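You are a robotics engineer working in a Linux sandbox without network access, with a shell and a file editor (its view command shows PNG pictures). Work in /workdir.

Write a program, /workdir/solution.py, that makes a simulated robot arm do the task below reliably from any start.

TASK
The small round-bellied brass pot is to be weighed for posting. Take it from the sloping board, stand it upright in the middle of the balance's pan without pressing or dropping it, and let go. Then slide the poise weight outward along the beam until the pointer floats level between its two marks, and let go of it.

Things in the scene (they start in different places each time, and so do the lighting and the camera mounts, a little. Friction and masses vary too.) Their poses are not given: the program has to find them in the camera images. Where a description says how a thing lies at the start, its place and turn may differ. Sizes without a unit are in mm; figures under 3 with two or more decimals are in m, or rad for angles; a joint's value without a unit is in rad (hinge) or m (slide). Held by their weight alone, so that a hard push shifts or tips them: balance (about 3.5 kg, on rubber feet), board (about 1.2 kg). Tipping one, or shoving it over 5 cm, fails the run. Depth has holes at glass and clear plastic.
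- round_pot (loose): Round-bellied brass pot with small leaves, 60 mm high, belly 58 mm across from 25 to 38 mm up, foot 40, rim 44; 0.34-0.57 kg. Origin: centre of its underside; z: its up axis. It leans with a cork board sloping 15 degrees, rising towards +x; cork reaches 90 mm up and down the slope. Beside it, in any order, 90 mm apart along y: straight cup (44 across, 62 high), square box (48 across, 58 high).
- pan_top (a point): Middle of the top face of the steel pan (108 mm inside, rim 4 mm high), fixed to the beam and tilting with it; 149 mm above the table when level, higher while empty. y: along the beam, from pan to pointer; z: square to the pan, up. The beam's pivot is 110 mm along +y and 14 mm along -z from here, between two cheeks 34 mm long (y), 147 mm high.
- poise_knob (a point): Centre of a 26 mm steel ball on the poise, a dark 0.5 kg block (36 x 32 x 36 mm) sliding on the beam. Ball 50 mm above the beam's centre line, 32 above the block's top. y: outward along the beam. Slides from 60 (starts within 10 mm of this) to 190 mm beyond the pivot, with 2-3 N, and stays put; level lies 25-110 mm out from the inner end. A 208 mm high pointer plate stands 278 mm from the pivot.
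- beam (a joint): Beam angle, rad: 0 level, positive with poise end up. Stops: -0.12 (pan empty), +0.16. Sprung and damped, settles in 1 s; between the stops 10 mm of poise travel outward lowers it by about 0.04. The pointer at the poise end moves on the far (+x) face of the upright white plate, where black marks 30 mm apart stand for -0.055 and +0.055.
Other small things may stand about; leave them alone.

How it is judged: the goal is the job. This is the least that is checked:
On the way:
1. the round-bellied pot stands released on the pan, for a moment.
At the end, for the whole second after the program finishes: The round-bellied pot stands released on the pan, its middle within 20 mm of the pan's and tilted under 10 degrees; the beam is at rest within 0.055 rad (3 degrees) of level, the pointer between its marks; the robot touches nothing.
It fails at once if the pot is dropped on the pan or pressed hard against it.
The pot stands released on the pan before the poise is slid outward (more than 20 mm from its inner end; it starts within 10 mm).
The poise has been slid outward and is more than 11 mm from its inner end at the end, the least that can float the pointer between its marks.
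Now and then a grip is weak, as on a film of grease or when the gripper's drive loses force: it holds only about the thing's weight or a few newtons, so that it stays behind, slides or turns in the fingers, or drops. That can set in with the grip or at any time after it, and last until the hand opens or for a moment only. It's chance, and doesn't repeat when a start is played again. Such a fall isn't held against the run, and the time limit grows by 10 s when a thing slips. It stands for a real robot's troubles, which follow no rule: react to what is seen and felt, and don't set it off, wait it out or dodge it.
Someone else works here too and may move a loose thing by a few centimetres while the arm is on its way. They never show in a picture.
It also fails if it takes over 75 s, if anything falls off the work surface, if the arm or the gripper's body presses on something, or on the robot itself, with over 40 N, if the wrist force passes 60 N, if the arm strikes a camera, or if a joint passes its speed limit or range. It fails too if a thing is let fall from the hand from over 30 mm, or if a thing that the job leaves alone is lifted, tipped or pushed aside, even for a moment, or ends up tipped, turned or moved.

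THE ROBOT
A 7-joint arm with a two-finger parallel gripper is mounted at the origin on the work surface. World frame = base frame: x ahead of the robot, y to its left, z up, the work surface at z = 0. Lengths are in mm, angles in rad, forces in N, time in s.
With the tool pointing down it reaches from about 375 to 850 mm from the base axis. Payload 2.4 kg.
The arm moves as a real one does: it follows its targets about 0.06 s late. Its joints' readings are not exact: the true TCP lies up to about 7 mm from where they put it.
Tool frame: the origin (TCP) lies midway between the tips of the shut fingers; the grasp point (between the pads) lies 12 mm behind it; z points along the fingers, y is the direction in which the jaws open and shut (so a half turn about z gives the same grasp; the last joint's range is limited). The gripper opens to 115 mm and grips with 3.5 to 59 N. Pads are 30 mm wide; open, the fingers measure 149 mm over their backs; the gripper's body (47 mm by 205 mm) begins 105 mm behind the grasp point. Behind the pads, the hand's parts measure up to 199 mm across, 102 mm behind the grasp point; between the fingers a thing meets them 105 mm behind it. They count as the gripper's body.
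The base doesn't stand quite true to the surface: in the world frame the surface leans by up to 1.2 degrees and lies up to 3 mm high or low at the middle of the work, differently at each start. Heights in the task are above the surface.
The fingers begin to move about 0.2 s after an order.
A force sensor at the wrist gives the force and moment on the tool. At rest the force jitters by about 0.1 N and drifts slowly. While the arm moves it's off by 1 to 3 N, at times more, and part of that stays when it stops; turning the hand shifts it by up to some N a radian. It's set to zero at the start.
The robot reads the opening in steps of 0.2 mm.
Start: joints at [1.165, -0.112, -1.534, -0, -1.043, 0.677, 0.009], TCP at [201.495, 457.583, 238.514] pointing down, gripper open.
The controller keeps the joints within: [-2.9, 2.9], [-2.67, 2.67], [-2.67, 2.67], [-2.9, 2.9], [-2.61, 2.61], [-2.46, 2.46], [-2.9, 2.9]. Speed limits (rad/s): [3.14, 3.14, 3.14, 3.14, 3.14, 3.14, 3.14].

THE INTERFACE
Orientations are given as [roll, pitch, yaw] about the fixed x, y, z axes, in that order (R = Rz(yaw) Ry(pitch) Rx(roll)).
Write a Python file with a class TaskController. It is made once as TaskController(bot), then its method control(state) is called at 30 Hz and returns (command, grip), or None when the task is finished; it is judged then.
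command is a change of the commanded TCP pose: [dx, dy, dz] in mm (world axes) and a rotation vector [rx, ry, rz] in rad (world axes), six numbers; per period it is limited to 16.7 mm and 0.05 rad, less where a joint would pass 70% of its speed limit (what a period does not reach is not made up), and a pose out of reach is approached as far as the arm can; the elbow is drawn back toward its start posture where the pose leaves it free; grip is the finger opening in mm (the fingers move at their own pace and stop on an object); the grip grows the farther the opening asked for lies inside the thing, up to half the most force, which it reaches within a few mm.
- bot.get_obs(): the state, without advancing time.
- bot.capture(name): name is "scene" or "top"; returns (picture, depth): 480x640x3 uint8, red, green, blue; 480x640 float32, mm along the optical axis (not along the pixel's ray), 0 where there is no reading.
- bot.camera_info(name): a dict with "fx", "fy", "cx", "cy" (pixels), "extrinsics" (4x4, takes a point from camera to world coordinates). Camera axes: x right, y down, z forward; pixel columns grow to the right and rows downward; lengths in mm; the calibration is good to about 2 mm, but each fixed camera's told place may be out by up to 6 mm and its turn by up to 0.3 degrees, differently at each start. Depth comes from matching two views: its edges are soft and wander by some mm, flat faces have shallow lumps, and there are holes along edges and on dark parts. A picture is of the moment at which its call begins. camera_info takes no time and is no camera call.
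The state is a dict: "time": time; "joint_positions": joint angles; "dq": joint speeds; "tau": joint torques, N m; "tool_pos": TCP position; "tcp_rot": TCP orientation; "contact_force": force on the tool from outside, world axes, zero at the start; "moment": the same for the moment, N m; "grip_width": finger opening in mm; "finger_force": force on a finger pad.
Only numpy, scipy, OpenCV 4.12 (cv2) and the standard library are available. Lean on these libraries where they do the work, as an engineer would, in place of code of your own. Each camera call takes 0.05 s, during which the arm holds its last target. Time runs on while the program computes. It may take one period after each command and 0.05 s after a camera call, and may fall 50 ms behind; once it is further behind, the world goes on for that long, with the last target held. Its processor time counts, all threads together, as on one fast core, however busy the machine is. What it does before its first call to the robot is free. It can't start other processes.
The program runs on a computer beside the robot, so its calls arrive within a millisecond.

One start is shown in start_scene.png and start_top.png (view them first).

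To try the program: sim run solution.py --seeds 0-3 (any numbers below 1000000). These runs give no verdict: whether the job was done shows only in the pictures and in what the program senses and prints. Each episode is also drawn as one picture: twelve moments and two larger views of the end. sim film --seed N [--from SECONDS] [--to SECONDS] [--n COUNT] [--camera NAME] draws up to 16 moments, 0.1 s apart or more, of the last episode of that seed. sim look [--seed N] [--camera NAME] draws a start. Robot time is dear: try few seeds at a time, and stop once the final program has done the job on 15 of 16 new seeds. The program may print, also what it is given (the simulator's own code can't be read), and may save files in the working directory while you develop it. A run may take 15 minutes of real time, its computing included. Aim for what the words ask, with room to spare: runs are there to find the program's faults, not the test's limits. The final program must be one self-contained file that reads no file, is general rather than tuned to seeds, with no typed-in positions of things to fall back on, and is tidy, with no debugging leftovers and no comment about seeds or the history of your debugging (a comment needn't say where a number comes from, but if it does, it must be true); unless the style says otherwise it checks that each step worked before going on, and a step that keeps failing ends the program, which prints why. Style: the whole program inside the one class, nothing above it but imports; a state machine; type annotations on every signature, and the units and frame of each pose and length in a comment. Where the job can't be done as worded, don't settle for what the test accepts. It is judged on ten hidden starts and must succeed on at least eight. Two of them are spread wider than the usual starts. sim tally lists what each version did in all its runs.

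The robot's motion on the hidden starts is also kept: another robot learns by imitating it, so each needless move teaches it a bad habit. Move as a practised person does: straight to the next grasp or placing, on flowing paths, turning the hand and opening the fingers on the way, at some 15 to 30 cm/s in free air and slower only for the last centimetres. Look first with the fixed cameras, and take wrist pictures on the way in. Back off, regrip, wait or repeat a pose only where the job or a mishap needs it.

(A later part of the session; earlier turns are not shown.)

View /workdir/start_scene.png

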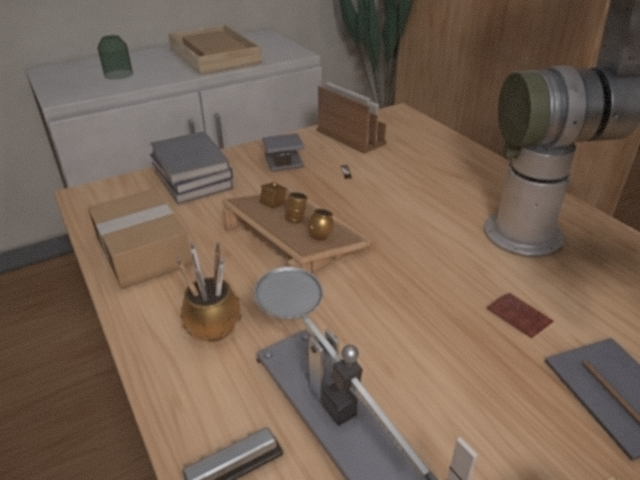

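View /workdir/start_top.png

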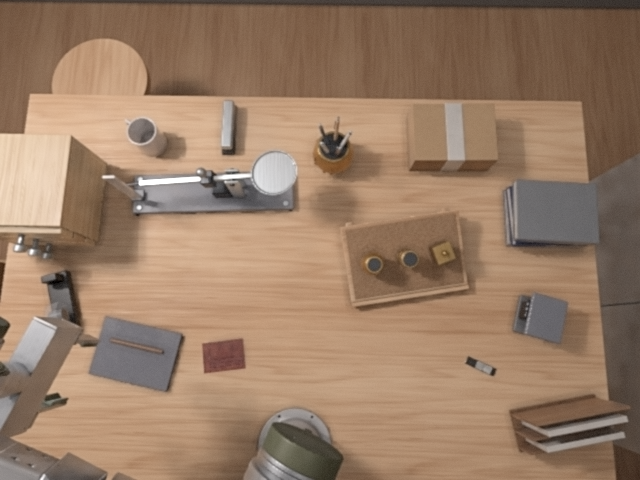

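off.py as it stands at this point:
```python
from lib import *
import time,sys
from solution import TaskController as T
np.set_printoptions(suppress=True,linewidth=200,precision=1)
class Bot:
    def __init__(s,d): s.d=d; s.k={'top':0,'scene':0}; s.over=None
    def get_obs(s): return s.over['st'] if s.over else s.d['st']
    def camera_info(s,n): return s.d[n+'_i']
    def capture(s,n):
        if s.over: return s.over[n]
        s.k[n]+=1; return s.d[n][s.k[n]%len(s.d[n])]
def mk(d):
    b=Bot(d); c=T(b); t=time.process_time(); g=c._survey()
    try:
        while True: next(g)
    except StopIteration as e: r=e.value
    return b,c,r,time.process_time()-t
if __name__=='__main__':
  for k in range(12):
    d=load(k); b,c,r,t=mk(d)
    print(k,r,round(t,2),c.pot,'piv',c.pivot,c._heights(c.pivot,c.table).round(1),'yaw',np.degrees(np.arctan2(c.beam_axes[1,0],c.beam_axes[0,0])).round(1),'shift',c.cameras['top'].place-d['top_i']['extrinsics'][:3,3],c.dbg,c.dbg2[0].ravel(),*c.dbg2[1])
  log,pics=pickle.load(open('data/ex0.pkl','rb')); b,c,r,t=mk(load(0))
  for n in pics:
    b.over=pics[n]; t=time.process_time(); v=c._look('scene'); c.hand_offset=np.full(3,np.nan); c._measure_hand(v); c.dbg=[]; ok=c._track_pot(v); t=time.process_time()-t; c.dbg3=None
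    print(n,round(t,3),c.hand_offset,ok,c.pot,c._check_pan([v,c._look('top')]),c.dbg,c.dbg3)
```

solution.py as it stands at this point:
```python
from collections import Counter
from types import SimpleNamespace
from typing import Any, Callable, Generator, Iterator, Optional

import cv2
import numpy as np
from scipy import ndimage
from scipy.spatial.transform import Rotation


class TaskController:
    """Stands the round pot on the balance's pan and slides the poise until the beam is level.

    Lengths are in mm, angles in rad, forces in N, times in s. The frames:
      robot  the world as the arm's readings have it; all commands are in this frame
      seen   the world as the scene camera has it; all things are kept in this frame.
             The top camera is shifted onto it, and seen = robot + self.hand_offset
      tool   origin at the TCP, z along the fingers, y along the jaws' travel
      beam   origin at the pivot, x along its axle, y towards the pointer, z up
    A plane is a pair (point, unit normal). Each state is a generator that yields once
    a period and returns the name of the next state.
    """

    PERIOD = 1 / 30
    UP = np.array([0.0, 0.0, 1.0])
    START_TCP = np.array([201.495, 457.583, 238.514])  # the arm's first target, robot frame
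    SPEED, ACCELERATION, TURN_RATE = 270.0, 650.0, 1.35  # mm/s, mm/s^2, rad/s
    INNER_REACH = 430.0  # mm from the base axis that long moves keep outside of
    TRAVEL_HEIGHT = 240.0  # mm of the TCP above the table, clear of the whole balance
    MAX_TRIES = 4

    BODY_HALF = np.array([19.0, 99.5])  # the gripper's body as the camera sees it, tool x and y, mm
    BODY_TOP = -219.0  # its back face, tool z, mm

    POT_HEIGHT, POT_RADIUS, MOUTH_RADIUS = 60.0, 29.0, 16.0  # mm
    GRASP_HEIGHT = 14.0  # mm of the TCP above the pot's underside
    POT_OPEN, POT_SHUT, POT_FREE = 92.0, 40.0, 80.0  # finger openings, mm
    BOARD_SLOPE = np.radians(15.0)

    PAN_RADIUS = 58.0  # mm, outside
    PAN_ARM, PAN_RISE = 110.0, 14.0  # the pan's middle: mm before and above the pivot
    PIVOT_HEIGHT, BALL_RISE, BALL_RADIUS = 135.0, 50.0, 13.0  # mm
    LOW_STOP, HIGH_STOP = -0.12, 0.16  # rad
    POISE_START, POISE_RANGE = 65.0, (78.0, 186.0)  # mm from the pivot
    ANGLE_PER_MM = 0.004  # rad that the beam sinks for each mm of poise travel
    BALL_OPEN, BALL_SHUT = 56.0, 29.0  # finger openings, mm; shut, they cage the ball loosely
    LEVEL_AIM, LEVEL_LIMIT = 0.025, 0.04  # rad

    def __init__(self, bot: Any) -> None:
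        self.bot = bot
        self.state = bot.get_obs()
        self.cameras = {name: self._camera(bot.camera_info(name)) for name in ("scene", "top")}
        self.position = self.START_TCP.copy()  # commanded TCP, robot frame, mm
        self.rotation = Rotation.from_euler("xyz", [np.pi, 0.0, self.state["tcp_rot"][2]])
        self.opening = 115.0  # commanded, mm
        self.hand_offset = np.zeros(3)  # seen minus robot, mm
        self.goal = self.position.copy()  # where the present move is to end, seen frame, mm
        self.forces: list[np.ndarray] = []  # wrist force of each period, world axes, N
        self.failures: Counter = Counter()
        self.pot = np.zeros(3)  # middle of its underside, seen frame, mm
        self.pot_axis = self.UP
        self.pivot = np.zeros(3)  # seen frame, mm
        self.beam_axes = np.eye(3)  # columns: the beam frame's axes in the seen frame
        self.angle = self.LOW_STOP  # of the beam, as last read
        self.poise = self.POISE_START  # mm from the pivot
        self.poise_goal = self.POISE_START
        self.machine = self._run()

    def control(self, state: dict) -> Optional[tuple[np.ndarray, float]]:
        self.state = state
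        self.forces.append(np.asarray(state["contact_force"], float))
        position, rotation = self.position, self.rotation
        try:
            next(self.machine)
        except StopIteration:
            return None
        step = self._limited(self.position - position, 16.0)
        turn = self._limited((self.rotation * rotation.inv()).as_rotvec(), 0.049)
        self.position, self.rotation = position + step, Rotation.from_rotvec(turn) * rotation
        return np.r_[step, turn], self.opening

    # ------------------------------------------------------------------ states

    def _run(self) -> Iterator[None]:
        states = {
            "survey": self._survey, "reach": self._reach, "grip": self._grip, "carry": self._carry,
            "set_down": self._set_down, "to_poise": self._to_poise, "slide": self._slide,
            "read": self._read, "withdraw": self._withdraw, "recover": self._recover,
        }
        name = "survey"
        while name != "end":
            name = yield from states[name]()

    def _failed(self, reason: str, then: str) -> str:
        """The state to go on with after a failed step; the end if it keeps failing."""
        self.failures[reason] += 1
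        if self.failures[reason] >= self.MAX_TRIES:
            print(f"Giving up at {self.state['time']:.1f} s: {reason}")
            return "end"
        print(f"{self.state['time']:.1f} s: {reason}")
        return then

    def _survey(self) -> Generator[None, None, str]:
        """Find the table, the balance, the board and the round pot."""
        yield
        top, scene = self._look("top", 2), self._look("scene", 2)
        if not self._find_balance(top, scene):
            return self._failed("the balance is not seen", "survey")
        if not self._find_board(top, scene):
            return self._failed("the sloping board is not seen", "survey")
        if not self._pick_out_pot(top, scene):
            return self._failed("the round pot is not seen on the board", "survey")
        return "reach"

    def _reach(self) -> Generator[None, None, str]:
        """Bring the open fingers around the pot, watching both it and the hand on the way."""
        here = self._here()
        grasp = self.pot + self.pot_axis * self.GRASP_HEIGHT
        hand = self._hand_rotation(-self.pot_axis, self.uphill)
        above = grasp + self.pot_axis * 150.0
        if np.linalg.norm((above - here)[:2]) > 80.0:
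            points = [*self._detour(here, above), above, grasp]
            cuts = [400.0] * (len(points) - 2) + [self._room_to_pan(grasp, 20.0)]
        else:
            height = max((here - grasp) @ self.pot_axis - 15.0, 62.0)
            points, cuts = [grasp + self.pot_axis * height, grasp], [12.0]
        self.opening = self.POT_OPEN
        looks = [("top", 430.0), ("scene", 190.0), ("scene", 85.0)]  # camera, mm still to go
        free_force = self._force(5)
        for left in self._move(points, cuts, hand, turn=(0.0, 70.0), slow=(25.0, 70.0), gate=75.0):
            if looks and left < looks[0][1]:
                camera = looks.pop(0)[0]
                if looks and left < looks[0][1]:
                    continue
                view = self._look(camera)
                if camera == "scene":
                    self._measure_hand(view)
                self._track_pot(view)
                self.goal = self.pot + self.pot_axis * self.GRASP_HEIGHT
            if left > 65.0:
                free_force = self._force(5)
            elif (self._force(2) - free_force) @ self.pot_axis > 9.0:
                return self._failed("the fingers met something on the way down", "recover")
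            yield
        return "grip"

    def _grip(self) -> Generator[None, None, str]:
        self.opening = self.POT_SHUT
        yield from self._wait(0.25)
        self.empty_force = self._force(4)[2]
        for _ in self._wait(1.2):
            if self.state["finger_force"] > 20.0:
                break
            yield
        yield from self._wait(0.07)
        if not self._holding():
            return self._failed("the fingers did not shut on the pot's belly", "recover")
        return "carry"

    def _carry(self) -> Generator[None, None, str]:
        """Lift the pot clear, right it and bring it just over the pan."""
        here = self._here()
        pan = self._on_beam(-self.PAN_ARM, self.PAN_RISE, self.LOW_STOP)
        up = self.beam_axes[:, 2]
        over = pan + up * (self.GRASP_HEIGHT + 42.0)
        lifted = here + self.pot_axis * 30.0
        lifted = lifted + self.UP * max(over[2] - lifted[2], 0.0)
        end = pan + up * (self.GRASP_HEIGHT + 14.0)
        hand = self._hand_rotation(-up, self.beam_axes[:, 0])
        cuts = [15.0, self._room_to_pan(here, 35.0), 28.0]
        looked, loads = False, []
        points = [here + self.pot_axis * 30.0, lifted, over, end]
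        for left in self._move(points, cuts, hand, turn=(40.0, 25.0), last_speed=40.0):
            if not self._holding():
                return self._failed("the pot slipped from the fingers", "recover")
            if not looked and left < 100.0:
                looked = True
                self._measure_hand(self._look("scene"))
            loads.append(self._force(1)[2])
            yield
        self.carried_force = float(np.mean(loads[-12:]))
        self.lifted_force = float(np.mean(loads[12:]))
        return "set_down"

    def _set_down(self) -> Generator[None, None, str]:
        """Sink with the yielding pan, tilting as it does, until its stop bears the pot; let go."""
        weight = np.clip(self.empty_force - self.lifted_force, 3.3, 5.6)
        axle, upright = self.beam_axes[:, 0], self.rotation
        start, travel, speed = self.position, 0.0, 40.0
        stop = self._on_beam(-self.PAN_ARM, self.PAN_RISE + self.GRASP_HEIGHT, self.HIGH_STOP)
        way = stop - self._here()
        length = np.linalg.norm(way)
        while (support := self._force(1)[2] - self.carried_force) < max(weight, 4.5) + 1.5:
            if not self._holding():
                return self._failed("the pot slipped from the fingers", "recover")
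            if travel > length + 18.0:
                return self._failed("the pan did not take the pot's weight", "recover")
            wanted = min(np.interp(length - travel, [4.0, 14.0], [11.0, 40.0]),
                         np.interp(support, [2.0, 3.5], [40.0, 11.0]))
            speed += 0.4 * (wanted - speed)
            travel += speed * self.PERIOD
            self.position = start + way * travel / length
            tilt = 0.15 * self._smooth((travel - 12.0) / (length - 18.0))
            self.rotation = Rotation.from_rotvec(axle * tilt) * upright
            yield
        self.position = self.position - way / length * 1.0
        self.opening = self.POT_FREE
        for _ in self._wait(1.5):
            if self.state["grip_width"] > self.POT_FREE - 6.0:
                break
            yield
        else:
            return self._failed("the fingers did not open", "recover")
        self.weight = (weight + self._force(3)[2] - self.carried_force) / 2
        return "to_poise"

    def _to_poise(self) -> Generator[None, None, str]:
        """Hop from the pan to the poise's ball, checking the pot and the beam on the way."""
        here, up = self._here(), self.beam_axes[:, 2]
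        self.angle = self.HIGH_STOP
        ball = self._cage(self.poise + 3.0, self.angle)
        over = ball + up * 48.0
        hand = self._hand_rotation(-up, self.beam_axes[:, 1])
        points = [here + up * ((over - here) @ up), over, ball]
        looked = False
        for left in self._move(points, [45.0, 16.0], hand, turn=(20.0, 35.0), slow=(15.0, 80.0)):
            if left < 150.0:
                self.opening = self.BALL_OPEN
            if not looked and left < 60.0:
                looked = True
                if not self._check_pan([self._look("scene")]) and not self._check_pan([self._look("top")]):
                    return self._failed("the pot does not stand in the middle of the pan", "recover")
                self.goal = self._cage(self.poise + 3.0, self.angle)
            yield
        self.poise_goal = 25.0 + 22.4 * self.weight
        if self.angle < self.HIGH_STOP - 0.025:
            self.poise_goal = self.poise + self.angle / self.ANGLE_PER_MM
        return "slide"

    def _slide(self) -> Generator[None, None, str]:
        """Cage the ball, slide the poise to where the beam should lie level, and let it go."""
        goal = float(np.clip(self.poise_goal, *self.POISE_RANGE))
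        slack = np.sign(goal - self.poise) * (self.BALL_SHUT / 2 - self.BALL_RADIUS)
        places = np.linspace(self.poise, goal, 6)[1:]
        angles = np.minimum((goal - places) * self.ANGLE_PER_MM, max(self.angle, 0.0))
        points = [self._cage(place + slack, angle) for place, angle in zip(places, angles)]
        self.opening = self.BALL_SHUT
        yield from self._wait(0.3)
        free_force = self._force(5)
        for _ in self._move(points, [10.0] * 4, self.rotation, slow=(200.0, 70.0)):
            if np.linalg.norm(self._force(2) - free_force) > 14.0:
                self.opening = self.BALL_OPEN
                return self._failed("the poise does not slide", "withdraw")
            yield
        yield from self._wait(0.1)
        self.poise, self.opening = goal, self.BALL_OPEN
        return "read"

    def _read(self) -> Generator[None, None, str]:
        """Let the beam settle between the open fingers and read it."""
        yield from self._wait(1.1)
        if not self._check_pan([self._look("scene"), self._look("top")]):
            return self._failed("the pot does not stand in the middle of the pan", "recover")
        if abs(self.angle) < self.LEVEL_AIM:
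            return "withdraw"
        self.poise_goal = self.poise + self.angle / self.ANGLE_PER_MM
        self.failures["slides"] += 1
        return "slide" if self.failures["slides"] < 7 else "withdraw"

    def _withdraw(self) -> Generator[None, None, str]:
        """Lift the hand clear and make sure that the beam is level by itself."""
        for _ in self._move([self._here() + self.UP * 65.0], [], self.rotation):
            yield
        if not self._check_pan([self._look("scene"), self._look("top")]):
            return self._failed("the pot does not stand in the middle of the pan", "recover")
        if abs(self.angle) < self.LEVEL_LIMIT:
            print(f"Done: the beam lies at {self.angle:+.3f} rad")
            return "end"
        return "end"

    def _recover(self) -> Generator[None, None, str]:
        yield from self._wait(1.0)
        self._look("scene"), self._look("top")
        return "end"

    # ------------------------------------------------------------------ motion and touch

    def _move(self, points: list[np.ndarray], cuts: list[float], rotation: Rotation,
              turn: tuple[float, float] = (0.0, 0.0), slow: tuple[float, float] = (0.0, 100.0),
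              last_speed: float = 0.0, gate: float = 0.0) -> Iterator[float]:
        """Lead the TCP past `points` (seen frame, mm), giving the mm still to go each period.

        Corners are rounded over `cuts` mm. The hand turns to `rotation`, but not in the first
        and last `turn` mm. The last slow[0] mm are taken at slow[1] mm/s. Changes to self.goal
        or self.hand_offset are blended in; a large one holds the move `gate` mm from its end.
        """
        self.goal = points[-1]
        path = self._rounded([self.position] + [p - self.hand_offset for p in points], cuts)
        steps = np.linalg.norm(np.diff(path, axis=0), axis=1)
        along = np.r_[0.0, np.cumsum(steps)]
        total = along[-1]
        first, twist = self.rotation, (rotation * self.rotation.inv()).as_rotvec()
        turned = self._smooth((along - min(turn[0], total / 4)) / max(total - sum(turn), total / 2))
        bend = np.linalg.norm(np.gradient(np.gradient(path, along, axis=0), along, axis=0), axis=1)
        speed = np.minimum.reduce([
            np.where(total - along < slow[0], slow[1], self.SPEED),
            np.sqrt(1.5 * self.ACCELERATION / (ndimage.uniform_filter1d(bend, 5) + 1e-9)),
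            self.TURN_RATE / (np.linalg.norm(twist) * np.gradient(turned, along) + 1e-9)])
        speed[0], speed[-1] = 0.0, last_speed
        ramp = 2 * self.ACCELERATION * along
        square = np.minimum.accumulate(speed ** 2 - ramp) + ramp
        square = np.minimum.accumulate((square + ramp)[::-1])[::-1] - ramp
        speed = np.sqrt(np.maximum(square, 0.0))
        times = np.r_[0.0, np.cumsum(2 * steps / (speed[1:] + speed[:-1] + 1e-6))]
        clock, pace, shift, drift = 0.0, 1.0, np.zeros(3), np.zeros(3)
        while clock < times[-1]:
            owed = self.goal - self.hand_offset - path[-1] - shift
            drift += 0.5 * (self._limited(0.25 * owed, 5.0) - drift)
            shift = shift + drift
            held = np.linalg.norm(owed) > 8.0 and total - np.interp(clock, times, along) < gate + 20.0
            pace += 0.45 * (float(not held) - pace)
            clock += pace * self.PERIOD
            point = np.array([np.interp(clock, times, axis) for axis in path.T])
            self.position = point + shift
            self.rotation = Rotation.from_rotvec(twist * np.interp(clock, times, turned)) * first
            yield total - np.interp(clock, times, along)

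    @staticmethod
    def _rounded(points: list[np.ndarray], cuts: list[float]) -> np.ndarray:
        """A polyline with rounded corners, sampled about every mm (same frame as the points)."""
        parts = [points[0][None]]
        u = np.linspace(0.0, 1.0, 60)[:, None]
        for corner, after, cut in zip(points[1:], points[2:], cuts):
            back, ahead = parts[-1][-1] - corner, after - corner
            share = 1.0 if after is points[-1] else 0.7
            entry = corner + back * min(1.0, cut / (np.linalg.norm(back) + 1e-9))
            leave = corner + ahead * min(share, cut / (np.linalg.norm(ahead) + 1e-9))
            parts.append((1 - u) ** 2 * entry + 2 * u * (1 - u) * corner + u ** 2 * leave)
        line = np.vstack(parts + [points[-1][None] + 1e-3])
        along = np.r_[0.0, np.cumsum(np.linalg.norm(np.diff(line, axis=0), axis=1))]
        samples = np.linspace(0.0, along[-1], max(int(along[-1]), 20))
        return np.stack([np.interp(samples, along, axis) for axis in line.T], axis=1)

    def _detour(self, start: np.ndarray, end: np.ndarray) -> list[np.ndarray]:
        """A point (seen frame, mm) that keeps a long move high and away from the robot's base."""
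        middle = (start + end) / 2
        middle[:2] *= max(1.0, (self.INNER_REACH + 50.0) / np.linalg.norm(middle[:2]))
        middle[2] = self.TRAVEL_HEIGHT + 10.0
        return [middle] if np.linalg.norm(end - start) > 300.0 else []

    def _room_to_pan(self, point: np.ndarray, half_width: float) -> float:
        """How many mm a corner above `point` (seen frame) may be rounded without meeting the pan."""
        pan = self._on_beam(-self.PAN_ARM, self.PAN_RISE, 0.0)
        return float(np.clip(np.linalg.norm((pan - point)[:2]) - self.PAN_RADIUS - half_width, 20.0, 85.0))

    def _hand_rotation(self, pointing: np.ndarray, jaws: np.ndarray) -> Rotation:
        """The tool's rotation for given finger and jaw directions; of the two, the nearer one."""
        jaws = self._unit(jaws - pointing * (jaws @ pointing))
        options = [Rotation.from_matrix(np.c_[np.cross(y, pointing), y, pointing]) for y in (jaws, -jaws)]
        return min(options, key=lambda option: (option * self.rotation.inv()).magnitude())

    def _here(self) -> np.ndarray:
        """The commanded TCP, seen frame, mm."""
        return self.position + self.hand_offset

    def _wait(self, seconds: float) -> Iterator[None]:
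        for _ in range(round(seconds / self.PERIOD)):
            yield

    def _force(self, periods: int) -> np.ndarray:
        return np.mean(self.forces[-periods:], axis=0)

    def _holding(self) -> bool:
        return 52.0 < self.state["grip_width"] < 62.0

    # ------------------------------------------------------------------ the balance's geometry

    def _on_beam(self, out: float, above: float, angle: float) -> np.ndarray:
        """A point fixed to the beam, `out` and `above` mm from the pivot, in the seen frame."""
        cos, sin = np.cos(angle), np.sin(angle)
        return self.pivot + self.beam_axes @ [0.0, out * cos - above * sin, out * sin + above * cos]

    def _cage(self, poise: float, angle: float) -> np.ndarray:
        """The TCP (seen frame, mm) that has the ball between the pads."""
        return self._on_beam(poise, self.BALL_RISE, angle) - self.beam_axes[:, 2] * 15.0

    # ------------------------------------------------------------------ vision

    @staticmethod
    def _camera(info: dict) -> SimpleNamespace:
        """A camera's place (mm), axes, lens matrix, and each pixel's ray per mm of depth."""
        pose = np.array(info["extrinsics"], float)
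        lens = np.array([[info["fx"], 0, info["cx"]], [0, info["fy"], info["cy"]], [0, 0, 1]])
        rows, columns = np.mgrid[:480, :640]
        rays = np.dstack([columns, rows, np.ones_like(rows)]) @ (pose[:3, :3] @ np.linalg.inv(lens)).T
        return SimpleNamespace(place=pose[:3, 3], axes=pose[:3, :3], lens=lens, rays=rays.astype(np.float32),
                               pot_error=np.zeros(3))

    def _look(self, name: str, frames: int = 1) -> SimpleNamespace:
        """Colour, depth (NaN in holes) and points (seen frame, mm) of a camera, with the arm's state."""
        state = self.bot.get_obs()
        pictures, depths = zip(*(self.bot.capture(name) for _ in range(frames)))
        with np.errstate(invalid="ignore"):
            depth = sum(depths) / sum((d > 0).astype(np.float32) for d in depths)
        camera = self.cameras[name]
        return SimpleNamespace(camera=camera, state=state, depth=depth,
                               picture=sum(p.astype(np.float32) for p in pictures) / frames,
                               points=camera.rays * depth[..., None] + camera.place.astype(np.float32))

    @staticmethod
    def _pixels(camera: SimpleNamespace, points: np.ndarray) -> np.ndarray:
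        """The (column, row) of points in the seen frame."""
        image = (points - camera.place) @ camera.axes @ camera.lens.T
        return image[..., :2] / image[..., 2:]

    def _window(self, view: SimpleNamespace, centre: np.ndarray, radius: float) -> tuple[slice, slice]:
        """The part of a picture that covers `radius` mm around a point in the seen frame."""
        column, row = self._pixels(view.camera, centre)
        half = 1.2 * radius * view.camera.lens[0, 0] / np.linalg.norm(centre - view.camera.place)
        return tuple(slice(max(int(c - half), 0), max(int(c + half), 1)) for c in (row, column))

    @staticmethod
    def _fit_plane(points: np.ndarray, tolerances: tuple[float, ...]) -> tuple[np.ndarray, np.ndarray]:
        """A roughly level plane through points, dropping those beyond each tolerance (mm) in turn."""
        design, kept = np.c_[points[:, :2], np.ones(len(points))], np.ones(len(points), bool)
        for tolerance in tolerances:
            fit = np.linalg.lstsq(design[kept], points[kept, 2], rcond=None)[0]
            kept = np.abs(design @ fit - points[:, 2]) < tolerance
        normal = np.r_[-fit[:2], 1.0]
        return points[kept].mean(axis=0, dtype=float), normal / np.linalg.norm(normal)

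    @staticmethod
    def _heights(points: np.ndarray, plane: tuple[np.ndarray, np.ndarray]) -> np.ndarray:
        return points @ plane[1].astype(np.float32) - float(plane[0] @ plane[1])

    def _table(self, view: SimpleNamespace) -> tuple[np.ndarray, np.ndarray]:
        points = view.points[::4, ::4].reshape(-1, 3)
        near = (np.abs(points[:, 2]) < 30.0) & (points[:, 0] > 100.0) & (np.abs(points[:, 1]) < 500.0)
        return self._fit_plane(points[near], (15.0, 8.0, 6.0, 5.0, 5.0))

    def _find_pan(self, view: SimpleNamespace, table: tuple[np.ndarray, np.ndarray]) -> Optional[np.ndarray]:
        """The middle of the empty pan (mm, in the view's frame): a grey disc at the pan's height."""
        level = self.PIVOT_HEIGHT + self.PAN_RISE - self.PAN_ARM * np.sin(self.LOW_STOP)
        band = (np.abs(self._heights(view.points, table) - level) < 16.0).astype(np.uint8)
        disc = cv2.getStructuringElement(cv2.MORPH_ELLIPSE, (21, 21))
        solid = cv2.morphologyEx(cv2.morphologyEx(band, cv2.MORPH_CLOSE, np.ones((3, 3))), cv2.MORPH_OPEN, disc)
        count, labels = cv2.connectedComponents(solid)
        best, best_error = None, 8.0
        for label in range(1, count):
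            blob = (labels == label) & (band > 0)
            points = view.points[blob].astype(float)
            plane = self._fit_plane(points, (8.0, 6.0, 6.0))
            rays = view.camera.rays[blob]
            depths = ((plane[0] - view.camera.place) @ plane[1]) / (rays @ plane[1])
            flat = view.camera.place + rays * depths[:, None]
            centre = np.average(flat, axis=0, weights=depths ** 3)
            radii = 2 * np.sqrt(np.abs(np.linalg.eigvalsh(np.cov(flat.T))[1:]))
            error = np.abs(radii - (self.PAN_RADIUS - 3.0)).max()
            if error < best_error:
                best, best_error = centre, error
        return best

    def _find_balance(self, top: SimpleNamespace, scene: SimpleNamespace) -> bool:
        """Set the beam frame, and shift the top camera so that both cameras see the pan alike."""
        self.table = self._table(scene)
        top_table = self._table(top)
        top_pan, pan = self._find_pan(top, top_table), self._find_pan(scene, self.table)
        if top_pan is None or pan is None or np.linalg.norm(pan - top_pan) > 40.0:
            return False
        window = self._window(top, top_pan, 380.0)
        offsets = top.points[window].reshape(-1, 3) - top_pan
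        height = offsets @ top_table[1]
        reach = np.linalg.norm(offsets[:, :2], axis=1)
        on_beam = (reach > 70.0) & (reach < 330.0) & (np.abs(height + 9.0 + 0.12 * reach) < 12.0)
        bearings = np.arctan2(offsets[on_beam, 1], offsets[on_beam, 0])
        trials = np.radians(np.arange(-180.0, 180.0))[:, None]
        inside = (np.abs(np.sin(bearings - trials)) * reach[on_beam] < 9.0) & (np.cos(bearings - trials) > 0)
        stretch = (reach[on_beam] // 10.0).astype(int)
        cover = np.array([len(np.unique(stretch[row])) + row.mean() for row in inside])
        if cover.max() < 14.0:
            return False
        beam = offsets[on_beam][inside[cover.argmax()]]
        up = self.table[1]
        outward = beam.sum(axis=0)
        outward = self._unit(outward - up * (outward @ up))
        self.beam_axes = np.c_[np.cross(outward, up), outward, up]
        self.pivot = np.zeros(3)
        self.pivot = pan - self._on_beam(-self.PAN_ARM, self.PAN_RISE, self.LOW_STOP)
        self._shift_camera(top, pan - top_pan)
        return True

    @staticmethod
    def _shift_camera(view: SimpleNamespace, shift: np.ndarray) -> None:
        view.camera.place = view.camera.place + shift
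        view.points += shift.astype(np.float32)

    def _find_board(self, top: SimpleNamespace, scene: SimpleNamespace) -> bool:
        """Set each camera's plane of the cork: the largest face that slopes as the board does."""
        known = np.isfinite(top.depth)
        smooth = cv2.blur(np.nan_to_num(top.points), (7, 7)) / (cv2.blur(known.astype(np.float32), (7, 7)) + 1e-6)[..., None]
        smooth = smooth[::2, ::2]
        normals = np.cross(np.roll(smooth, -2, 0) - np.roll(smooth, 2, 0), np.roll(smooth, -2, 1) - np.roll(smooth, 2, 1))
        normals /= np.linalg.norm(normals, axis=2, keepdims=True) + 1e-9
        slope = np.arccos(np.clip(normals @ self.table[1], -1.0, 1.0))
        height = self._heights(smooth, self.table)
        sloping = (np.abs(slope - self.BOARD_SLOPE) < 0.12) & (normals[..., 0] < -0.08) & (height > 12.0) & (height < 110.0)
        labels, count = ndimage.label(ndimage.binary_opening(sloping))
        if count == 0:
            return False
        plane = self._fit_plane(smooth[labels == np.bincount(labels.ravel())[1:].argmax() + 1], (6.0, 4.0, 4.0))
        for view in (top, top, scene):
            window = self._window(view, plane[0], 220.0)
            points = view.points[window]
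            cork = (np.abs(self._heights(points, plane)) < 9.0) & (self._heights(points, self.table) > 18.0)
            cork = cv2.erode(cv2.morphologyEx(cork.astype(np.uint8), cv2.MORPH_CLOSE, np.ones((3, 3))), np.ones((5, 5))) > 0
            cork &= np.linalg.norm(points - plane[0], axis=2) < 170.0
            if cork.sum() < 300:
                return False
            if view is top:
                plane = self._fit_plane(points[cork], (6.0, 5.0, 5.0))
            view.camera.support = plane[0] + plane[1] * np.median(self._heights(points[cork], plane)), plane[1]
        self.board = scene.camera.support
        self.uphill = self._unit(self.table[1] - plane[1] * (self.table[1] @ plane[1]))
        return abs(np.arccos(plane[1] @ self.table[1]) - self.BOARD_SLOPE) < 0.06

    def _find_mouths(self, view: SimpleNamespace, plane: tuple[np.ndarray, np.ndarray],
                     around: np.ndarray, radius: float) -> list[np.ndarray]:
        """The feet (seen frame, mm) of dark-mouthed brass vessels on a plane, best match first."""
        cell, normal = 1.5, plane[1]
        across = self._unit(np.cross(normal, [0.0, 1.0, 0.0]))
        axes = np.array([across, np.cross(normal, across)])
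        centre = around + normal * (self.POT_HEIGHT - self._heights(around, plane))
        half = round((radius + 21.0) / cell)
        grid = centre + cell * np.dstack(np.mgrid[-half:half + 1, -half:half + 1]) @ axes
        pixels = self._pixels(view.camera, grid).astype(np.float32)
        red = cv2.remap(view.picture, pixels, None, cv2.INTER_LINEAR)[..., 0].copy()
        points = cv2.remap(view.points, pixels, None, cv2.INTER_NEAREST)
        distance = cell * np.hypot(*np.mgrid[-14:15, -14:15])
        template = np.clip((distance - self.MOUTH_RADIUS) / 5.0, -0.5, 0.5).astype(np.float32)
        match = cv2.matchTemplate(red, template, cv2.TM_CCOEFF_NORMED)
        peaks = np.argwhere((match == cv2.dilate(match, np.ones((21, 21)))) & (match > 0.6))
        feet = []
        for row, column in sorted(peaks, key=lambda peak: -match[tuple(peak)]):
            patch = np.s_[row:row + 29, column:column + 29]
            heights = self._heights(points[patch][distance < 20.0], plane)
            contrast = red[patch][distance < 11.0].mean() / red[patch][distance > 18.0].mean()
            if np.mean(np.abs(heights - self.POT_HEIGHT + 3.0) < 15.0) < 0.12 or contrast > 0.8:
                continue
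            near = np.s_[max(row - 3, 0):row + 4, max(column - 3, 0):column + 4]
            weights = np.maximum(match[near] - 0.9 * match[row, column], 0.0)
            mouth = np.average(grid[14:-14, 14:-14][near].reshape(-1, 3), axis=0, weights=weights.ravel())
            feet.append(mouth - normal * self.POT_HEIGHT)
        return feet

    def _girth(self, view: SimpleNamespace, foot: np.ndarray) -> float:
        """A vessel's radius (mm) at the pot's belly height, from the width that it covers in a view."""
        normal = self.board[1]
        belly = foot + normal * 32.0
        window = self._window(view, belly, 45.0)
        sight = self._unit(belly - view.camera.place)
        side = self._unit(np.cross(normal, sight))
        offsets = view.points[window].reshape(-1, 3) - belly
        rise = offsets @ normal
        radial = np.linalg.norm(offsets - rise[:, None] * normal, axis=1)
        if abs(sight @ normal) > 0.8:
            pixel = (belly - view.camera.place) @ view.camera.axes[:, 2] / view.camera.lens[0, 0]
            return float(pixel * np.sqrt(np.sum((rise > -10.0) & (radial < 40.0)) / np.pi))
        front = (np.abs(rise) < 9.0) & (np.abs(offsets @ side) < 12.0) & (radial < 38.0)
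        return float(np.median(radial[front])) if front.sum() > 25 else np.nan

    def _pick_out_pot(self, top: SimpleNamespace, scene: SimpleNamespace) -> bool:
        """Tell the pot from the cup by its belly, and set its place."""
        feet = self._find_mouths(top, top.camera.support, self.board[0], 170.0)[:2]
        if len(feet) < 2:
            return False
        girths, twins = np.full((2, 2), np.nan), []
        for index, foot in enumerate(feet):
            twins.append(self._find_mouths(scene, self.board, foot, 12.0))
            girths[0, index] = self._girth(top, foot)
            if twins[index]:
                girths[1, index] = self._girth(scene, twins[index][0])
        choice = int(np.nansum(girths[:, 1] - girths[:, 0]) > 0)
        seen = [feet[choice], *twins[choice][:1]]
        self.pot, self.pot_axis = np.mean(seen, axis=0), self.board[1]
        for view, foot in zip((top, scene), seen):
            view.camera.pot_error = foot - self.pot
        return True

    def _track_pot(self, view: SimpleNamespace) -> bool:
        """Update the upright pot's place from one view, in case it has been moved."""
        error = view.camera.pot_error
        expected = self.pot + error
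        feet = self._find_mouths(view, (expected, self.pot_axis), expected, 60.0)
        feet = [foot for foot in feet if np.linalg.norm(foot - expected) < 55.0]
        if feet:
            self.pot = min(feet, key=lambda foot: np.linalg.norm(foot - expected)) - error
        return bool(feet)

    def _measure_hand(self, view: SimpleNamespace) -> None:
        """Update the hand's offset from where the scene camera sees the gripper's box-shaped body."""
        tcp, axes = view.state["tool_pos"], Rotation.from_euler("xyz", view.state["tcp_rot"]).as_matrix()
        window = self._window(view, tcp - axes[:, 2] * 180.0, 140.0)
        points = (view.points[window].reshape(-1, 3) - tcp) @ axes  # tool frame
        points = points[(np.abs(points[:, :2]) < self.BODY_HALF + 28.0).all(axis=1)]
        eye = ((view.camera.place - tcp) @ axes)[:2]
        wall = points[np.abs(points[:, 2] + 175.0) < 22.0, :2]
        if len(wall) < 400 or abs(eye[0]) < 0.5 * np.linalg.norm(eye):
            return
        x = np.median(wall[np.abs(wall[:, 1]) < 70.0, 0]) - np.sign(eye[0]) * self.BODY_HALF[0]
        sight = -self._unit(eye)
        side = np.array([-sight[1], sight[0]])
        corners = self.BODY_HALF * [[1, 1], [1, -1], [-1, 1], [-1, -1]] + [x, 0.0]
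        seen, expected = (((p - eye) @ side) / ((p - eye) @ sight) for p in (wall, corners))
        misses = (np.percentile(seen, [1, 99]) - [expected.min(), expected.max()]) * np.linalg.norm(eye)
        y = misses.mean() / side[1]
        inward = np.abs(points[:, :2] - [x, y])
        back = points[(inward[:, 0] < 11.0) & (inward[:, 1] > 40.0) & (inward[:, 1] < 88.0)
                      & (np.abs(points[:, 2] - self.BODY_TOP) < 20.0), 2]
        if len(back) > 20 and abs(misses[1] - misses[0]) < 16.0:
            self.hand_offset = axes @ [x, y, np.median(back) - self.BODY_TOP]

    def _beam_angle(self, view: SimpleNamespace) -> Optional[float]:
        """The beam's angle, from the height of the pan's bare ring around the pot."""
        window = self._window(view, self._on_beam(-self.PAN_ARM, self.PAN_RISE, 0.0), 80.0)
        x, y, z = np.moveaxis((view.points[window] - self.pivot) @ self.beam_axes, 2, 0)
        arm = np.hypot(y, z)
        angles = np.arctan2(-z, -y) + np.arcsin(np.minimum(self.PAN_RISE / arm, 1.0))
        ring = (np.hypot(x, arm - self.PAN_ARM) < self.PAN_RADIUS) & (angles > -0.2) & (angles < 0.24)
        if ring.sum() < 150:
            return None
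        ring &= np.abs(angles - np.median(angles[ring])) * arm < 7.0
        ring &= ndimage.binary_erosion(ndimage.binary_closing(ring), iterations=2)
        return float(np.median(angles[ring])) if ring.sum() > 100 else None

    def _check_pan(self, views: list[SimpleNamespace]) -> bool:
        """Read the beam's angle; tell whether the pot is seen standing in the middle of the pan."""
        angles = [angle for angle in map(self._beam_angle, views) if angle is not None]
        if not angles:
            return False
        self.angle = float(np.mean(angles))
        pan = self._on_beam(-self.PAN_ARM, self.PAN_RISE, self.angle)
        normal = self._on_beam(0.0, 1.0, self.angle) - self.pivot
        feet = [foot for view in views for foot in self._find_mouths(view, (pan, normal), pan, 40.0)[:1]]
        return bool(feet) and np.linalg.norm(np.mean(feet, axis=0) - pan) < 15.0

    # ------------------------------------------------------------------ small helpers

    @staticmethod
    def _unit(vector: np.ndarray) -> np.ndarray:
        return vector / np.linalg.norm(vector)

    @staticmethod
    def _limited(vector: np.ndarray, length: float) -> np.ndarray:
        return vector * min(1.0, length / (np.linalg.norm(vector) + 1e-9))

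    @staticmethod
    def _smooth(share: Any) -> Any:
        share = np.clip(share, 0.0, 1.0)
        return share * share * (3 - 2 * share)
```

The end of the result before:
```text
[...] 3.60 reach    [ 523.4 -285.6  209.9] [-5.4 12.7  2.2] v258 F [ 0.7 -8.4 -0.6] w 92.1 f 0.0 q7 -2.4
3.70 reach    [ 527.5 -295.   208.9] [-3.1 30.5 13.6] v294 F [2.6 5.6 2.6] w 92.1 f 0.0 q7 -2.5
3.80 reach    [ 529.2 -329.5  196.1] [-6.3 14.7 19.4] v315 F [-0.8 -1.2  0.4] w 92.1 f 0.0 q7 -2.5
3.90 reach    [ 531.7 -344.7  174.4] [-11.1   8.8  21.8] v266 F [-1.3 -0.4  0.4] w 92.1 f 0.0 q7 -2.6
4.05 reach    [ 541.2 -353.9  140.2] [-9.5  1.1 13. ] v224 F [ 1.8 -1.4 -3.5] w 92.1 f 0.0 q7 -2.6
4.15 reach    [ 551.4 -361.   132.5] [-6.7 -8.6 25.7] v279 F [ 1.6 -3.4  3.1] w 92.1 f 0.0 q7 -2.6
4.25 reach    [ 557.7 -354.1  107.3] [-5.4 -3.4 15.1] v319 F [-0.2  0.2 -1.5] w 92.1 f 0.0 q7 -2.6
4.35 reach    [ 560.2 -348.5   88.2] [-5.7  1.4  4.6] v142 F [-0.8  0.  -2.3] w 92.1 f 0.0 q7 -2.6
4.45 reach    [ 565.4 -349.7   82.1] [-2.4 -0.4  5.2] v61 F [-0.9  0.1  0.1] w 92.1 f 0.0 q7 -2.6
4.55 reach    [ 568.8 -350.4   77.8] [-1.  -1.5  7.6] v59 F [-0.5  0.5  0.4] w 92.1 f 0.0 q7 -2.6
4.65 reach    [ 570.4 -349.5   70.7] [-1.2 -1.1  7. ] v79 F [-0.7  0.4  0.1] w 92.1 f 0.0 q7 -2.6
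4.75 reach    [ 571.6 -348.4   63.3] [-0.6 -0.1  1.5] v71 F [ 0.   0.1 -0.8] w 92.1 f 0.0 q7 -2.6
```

```bash
cd /workdir; sim film --seed 2 --from 7.4 --to 8.9 --n 16 --camera scene
```

```text
picture: /workdir/pics/part_0_2.png
```

View /workdir/pics/part_0_2.png

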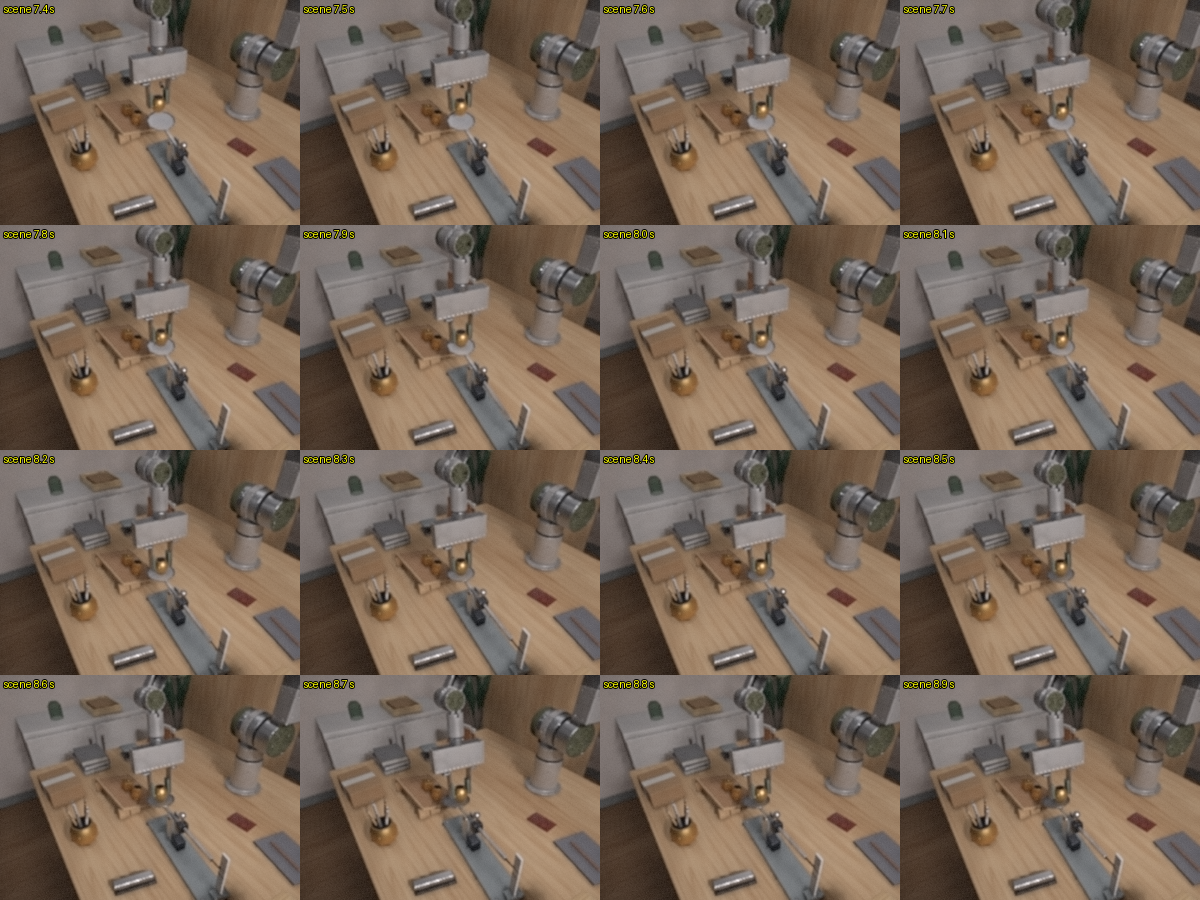

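```bash
cd /workdir; python3 - <<'E'
s=open('solution.py').read()
s=s.replace("from scipy import ndimage\n","from scipy import ndimage, optimize\n")
s=s.replace('''        self._shift_camera(top, pan - top_pan)
        return True
''','''        self._shift_camera(top, pan - top_pan)
        for view in (top, scene):
            self._note_base(view)
        return True

    def _floor_tint(self, view: SimpleNamespace, window: tuple[slice, slice]) -> np.ndarray:
        """How brown rather than grey each pixel of a window is; NaN where something tall stands."""
        red, _, blue = cv2.split(cv2.GaussianBlur(view.picture[window], (0, 0), 1.2))
        tall = (self._heights(view.points[window], self.table) > 32.0).astype(np.uint8)
        return np.where(cv2.dilate(tall, np.ones((7, 7))) > 0, np.nan, (red - blue) / (red + blue + 1.0))

    def _note_base(self, view: SimpleNamespace) -> None:
        """Remember the outline of the balance's grey base on the brown table, as this camera sees it."""
        window = self._window(view, self._on_beam(80.0, -self.PIVOT_HEIGHT, 0.0), 290.0)
        tint, rays = self._floor_tint(view, window), view.camera.rays[window]
        drop = self._heights(view.camera.place, self.table) - 12.0
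        spots = (view.camera.place - rays * (drop / (rays @ self.table[1]))[..., None] - self.pivot) @ self.beam_axes
        around = (np.abs(spots[..., 0]) < 80.0) & (np.abs(spots[..., 1] - 80.0) < 240.0) & np.isfinite(tint)
        grey = tint < np.percentile(tint[around], [15, 85]).mean()
        outline = (ndimage.binary_dilation(grey & around, iterations=4)
                   & ndimage.binary_dilation(~grey & around, iterations=4) & around)
        view.camera.base = spots[outline][::3], tint[outline][::3]  # beam frame, mm

    def _track_balance(self, view: SimpleNamespace) -> bool:
        """Update the beam frame by matching the base's outline, in case the balance has been moved."""
        spots, tints = view.camera.base
        window = self._window(view, self._on_beam(80.0, -self.PIVOT_HEIGHT, 0.0), 290.0)
        tint = self._floor_tint(view, window)
        corner = np.array([window[1].start, window[0].start])

        def turned(yaw: float) -> np.ndarray:
            return self.beam_axes @ Rotation.from_rotvec([0.0, 0.0, yaw]).as_matrix()

        def misfit(shifts: np.ndarray, yaw: float, every: int = 1) -> np.ndarray:
            places = self.pivot + (shifts @ self.beam_axes[:, :2].T)[:, None] + spots[::every] @ turned(yaw).T
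            pixels = (self._pixels(view.camera, places) - corner).astype(np.float32)
            return cv2.remap(tint, pixels, None, cv2.INTER_LINEAR, borderValue=np.nan) - tints[::every]

        def cost(misfits: np.ndarray) -> np.ndarray:
            known = np.isfinite(misfits).sum(axis=1)
            return (np.nansum(np.minimum(np.abs(misfits), 0.1), axis=1) + 0.5) / (known + 5)

        pose = np.zeros(3)  # beam frame: x and y in mm, yaw in rad
        for shift_step, yaw_step, every in ((8.0, 0.05, 6), (2.5, 0.015, 3), (0.8, 0.005, 1)):
            count = 6 if every == 6 else 2
            shifts = pose[:2] + shift_step * np.mgrid[-count:count + 1, -count:count + 1].reshape(2, -1).T
            yaws = pose[2] + yaw_step * np.arange(-(count // 2 + 1), count // 2 + 2)
            costs = np.array([cost(misfit(shifts, yaw, every)) for yaw in yaws])
            row, column = np.unravel_index(costs.argmin(), costs.shape)
            pose = np.r_[shifts[column], yaws[row]]
        self.dbg = pose * [1, 1, 57], round(costs.min(), 3), np.isfinite(misfit(pose[None, :2], pose[2])).mean().round(2), len(spots)
        if costs.min() > 0.035 or np.isfinite(misfit(pose[None, :2], pose[2])).mean() < 0.4:
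            return False
        self.pivot, self.beam_axes = self.pivot + self.beam_axes[:, :2] @ pose[:2], turned(pose[2])
        return True
''')
open('solution.py','w').write(s)
E
cat > rp.py <<'E'
from off import *
def rload(i):
    r=pickle.load(open(f'/workdir/data/r{i}.pkl','rb')); L=[(t,n,st,im,dp.astype(np.float32)/10) for t,n,st,im,dp in r['looks']]
    d={'st':L[0][2]}
    for n in ('top','scene'): d[n]=[(l[3],l[4]) for l in L if l[0]=='survey' and l[1]==n][:3]; d[n+'_i']=r['info'][n]
    return r,d,[l for l in L if l[0]!='survey']
def view(b,c,l):
    b.over={'st':l[2],l[1]:(l[3],l[4])}; return c._look(l[1])
if __name__=='__main__':
  for i in sys.argv[1:]:
    r,d,L=rload(i); b,c,_,_=mk(d); p,a=c.pivot,c.beam_axes; print(i)
    for l in L:
        v=view(b,c,l); c.pivot,c.beam_axes=p,a; t=time.process_time(); ok=c._track_balance(v); print('  ',l[0],l[1],round(l[2]['time'],1),ok,*c.dbg,round(time.process_time()-t,3))
E
OMP_NUM_THREADS=1 OPENBLAS_NUM_THREADS=1 python3 rp.py 65058 68731 53936 45649
```

```text
65058
   reach top 2.1 True [0. 0. 0.] 0.003 0.47 621 0.012
   reach scene 3.0 True [0. 0. 0.] 0.003 0.99 529 0.011
   reach scene 3.4 True [0. 0. 0.] 0.003 0.99 529 0.01
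   carry scene 6.2 True [0.  0.8 0. ] 0.003 0.99 529 0.01
   to_poise scene 10.5 True [0. 0. 0.] 0.006 0.99 529 0.01
   read scene 14.0 True [0. 0. 0.] 0.006 0.99 529 0.011
   read top 14.1 True [0. 0. 0.] 0.002 0.67 621 0.012
   read scene 16.0 True [0. 0. 0.] 0.006 0.98 529 0.01
   read top 16.1 True [0. 0. 0.] 0.002 0.7 621 0.012
   withdraw scene 16.8 True [0. 0. 0.] 0.006 0.99 529 0.01
   withdraw top 16.8 True [0. 0. 0.] 0.002 0.77 621 0.012
68731
   reach top 1.8 True [0. 0. 0.] 0.004 0.48 557 0.011
   reach scene 2.7 True [0. 0. 0.] 0.002 0.99 546 0.011
   reach scene 3.2 True [0. 0. 0.] 0.002 0.99 546 0.011
   carry scene 6.0 True [0. 0. 0.] 0.002 0.99 546 0.01
   to_poise scene 10.2 True [0. 0. 0.] 0.002 0.99 546 0.011
   read scene 13.3 True [0. 0. 0.] 0.002 0.96 546 0.01
   read top 13.4 True [0. 0. 0.] 0.004 0.68 557 0.01
   read scene 15.3 True [0. 0. 0.] 0.002 0.96 546 0.01
   read top 15.3 True [0. 0. 0.] 0.004 0.71 557 0.01
   withdraw scene 16.0 True [0. 0. 0.] 0.002 0.95 546 0.01
   withdraw top 16.1 True [0. 0. 0.] 0.003 0.75 557 0.01
53936
   reach top 2.5 True [-0.8  0.  -0.3] 0.005 0.57 623 0.012
   reach scene 3.5 True [0. 0. 0.] 0.003 0.98 654 0.011
   reach scene 3.9 True [0. 0. 0.] 0.003 0.96 654 0.012
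   carry scene 7.0 True [0. 0. 0.] 0.003 0.97 654 0.012
   to_poise scene 11.0 True [17.7 -6.3  0. ] 0.008 0.95 654 0.012
   read scene 14.3 True [17.7 -6.3  0. ] 0.008 0.95 654 0.012
   read top 14.4 True [17.7 -6.4  0. ] 0.005 0.57 623 0.011
   withdraw scene 15.1 True [17.7 -6.3  0. ] 0.008 0.95 654 0.012
   withdraw top 15.1 True [16.8 52.1  0. ] 0.007 0.49 623 0.012
45649
   reach top 2.6 True [-6.6 23.2  1.4] 0.013 0.61 549 0.011
   reach scene 3.5 True [-6.6 21.5  1.4] 0.031 0.99 698 0.013
   reach scene 4.0 True [-6.6 21.5  1.4] 0.031 0.99 698 0.013
   carry scene 6.6 True [-6.6 21.5  1.4] 0.031 0.99 698 0.013
   to_poise scene 11.1 True [-6.6 21.5  1.4] 0.031 1.0 698 0.013
   withdraw scene 12.8 True [-6.6 21.5  1.4] 0.031 0.99 698 0.013
   withdraw top 12.9 True [-12.1  25.4  -0.6] 0.011 0.48 549 0.011
```

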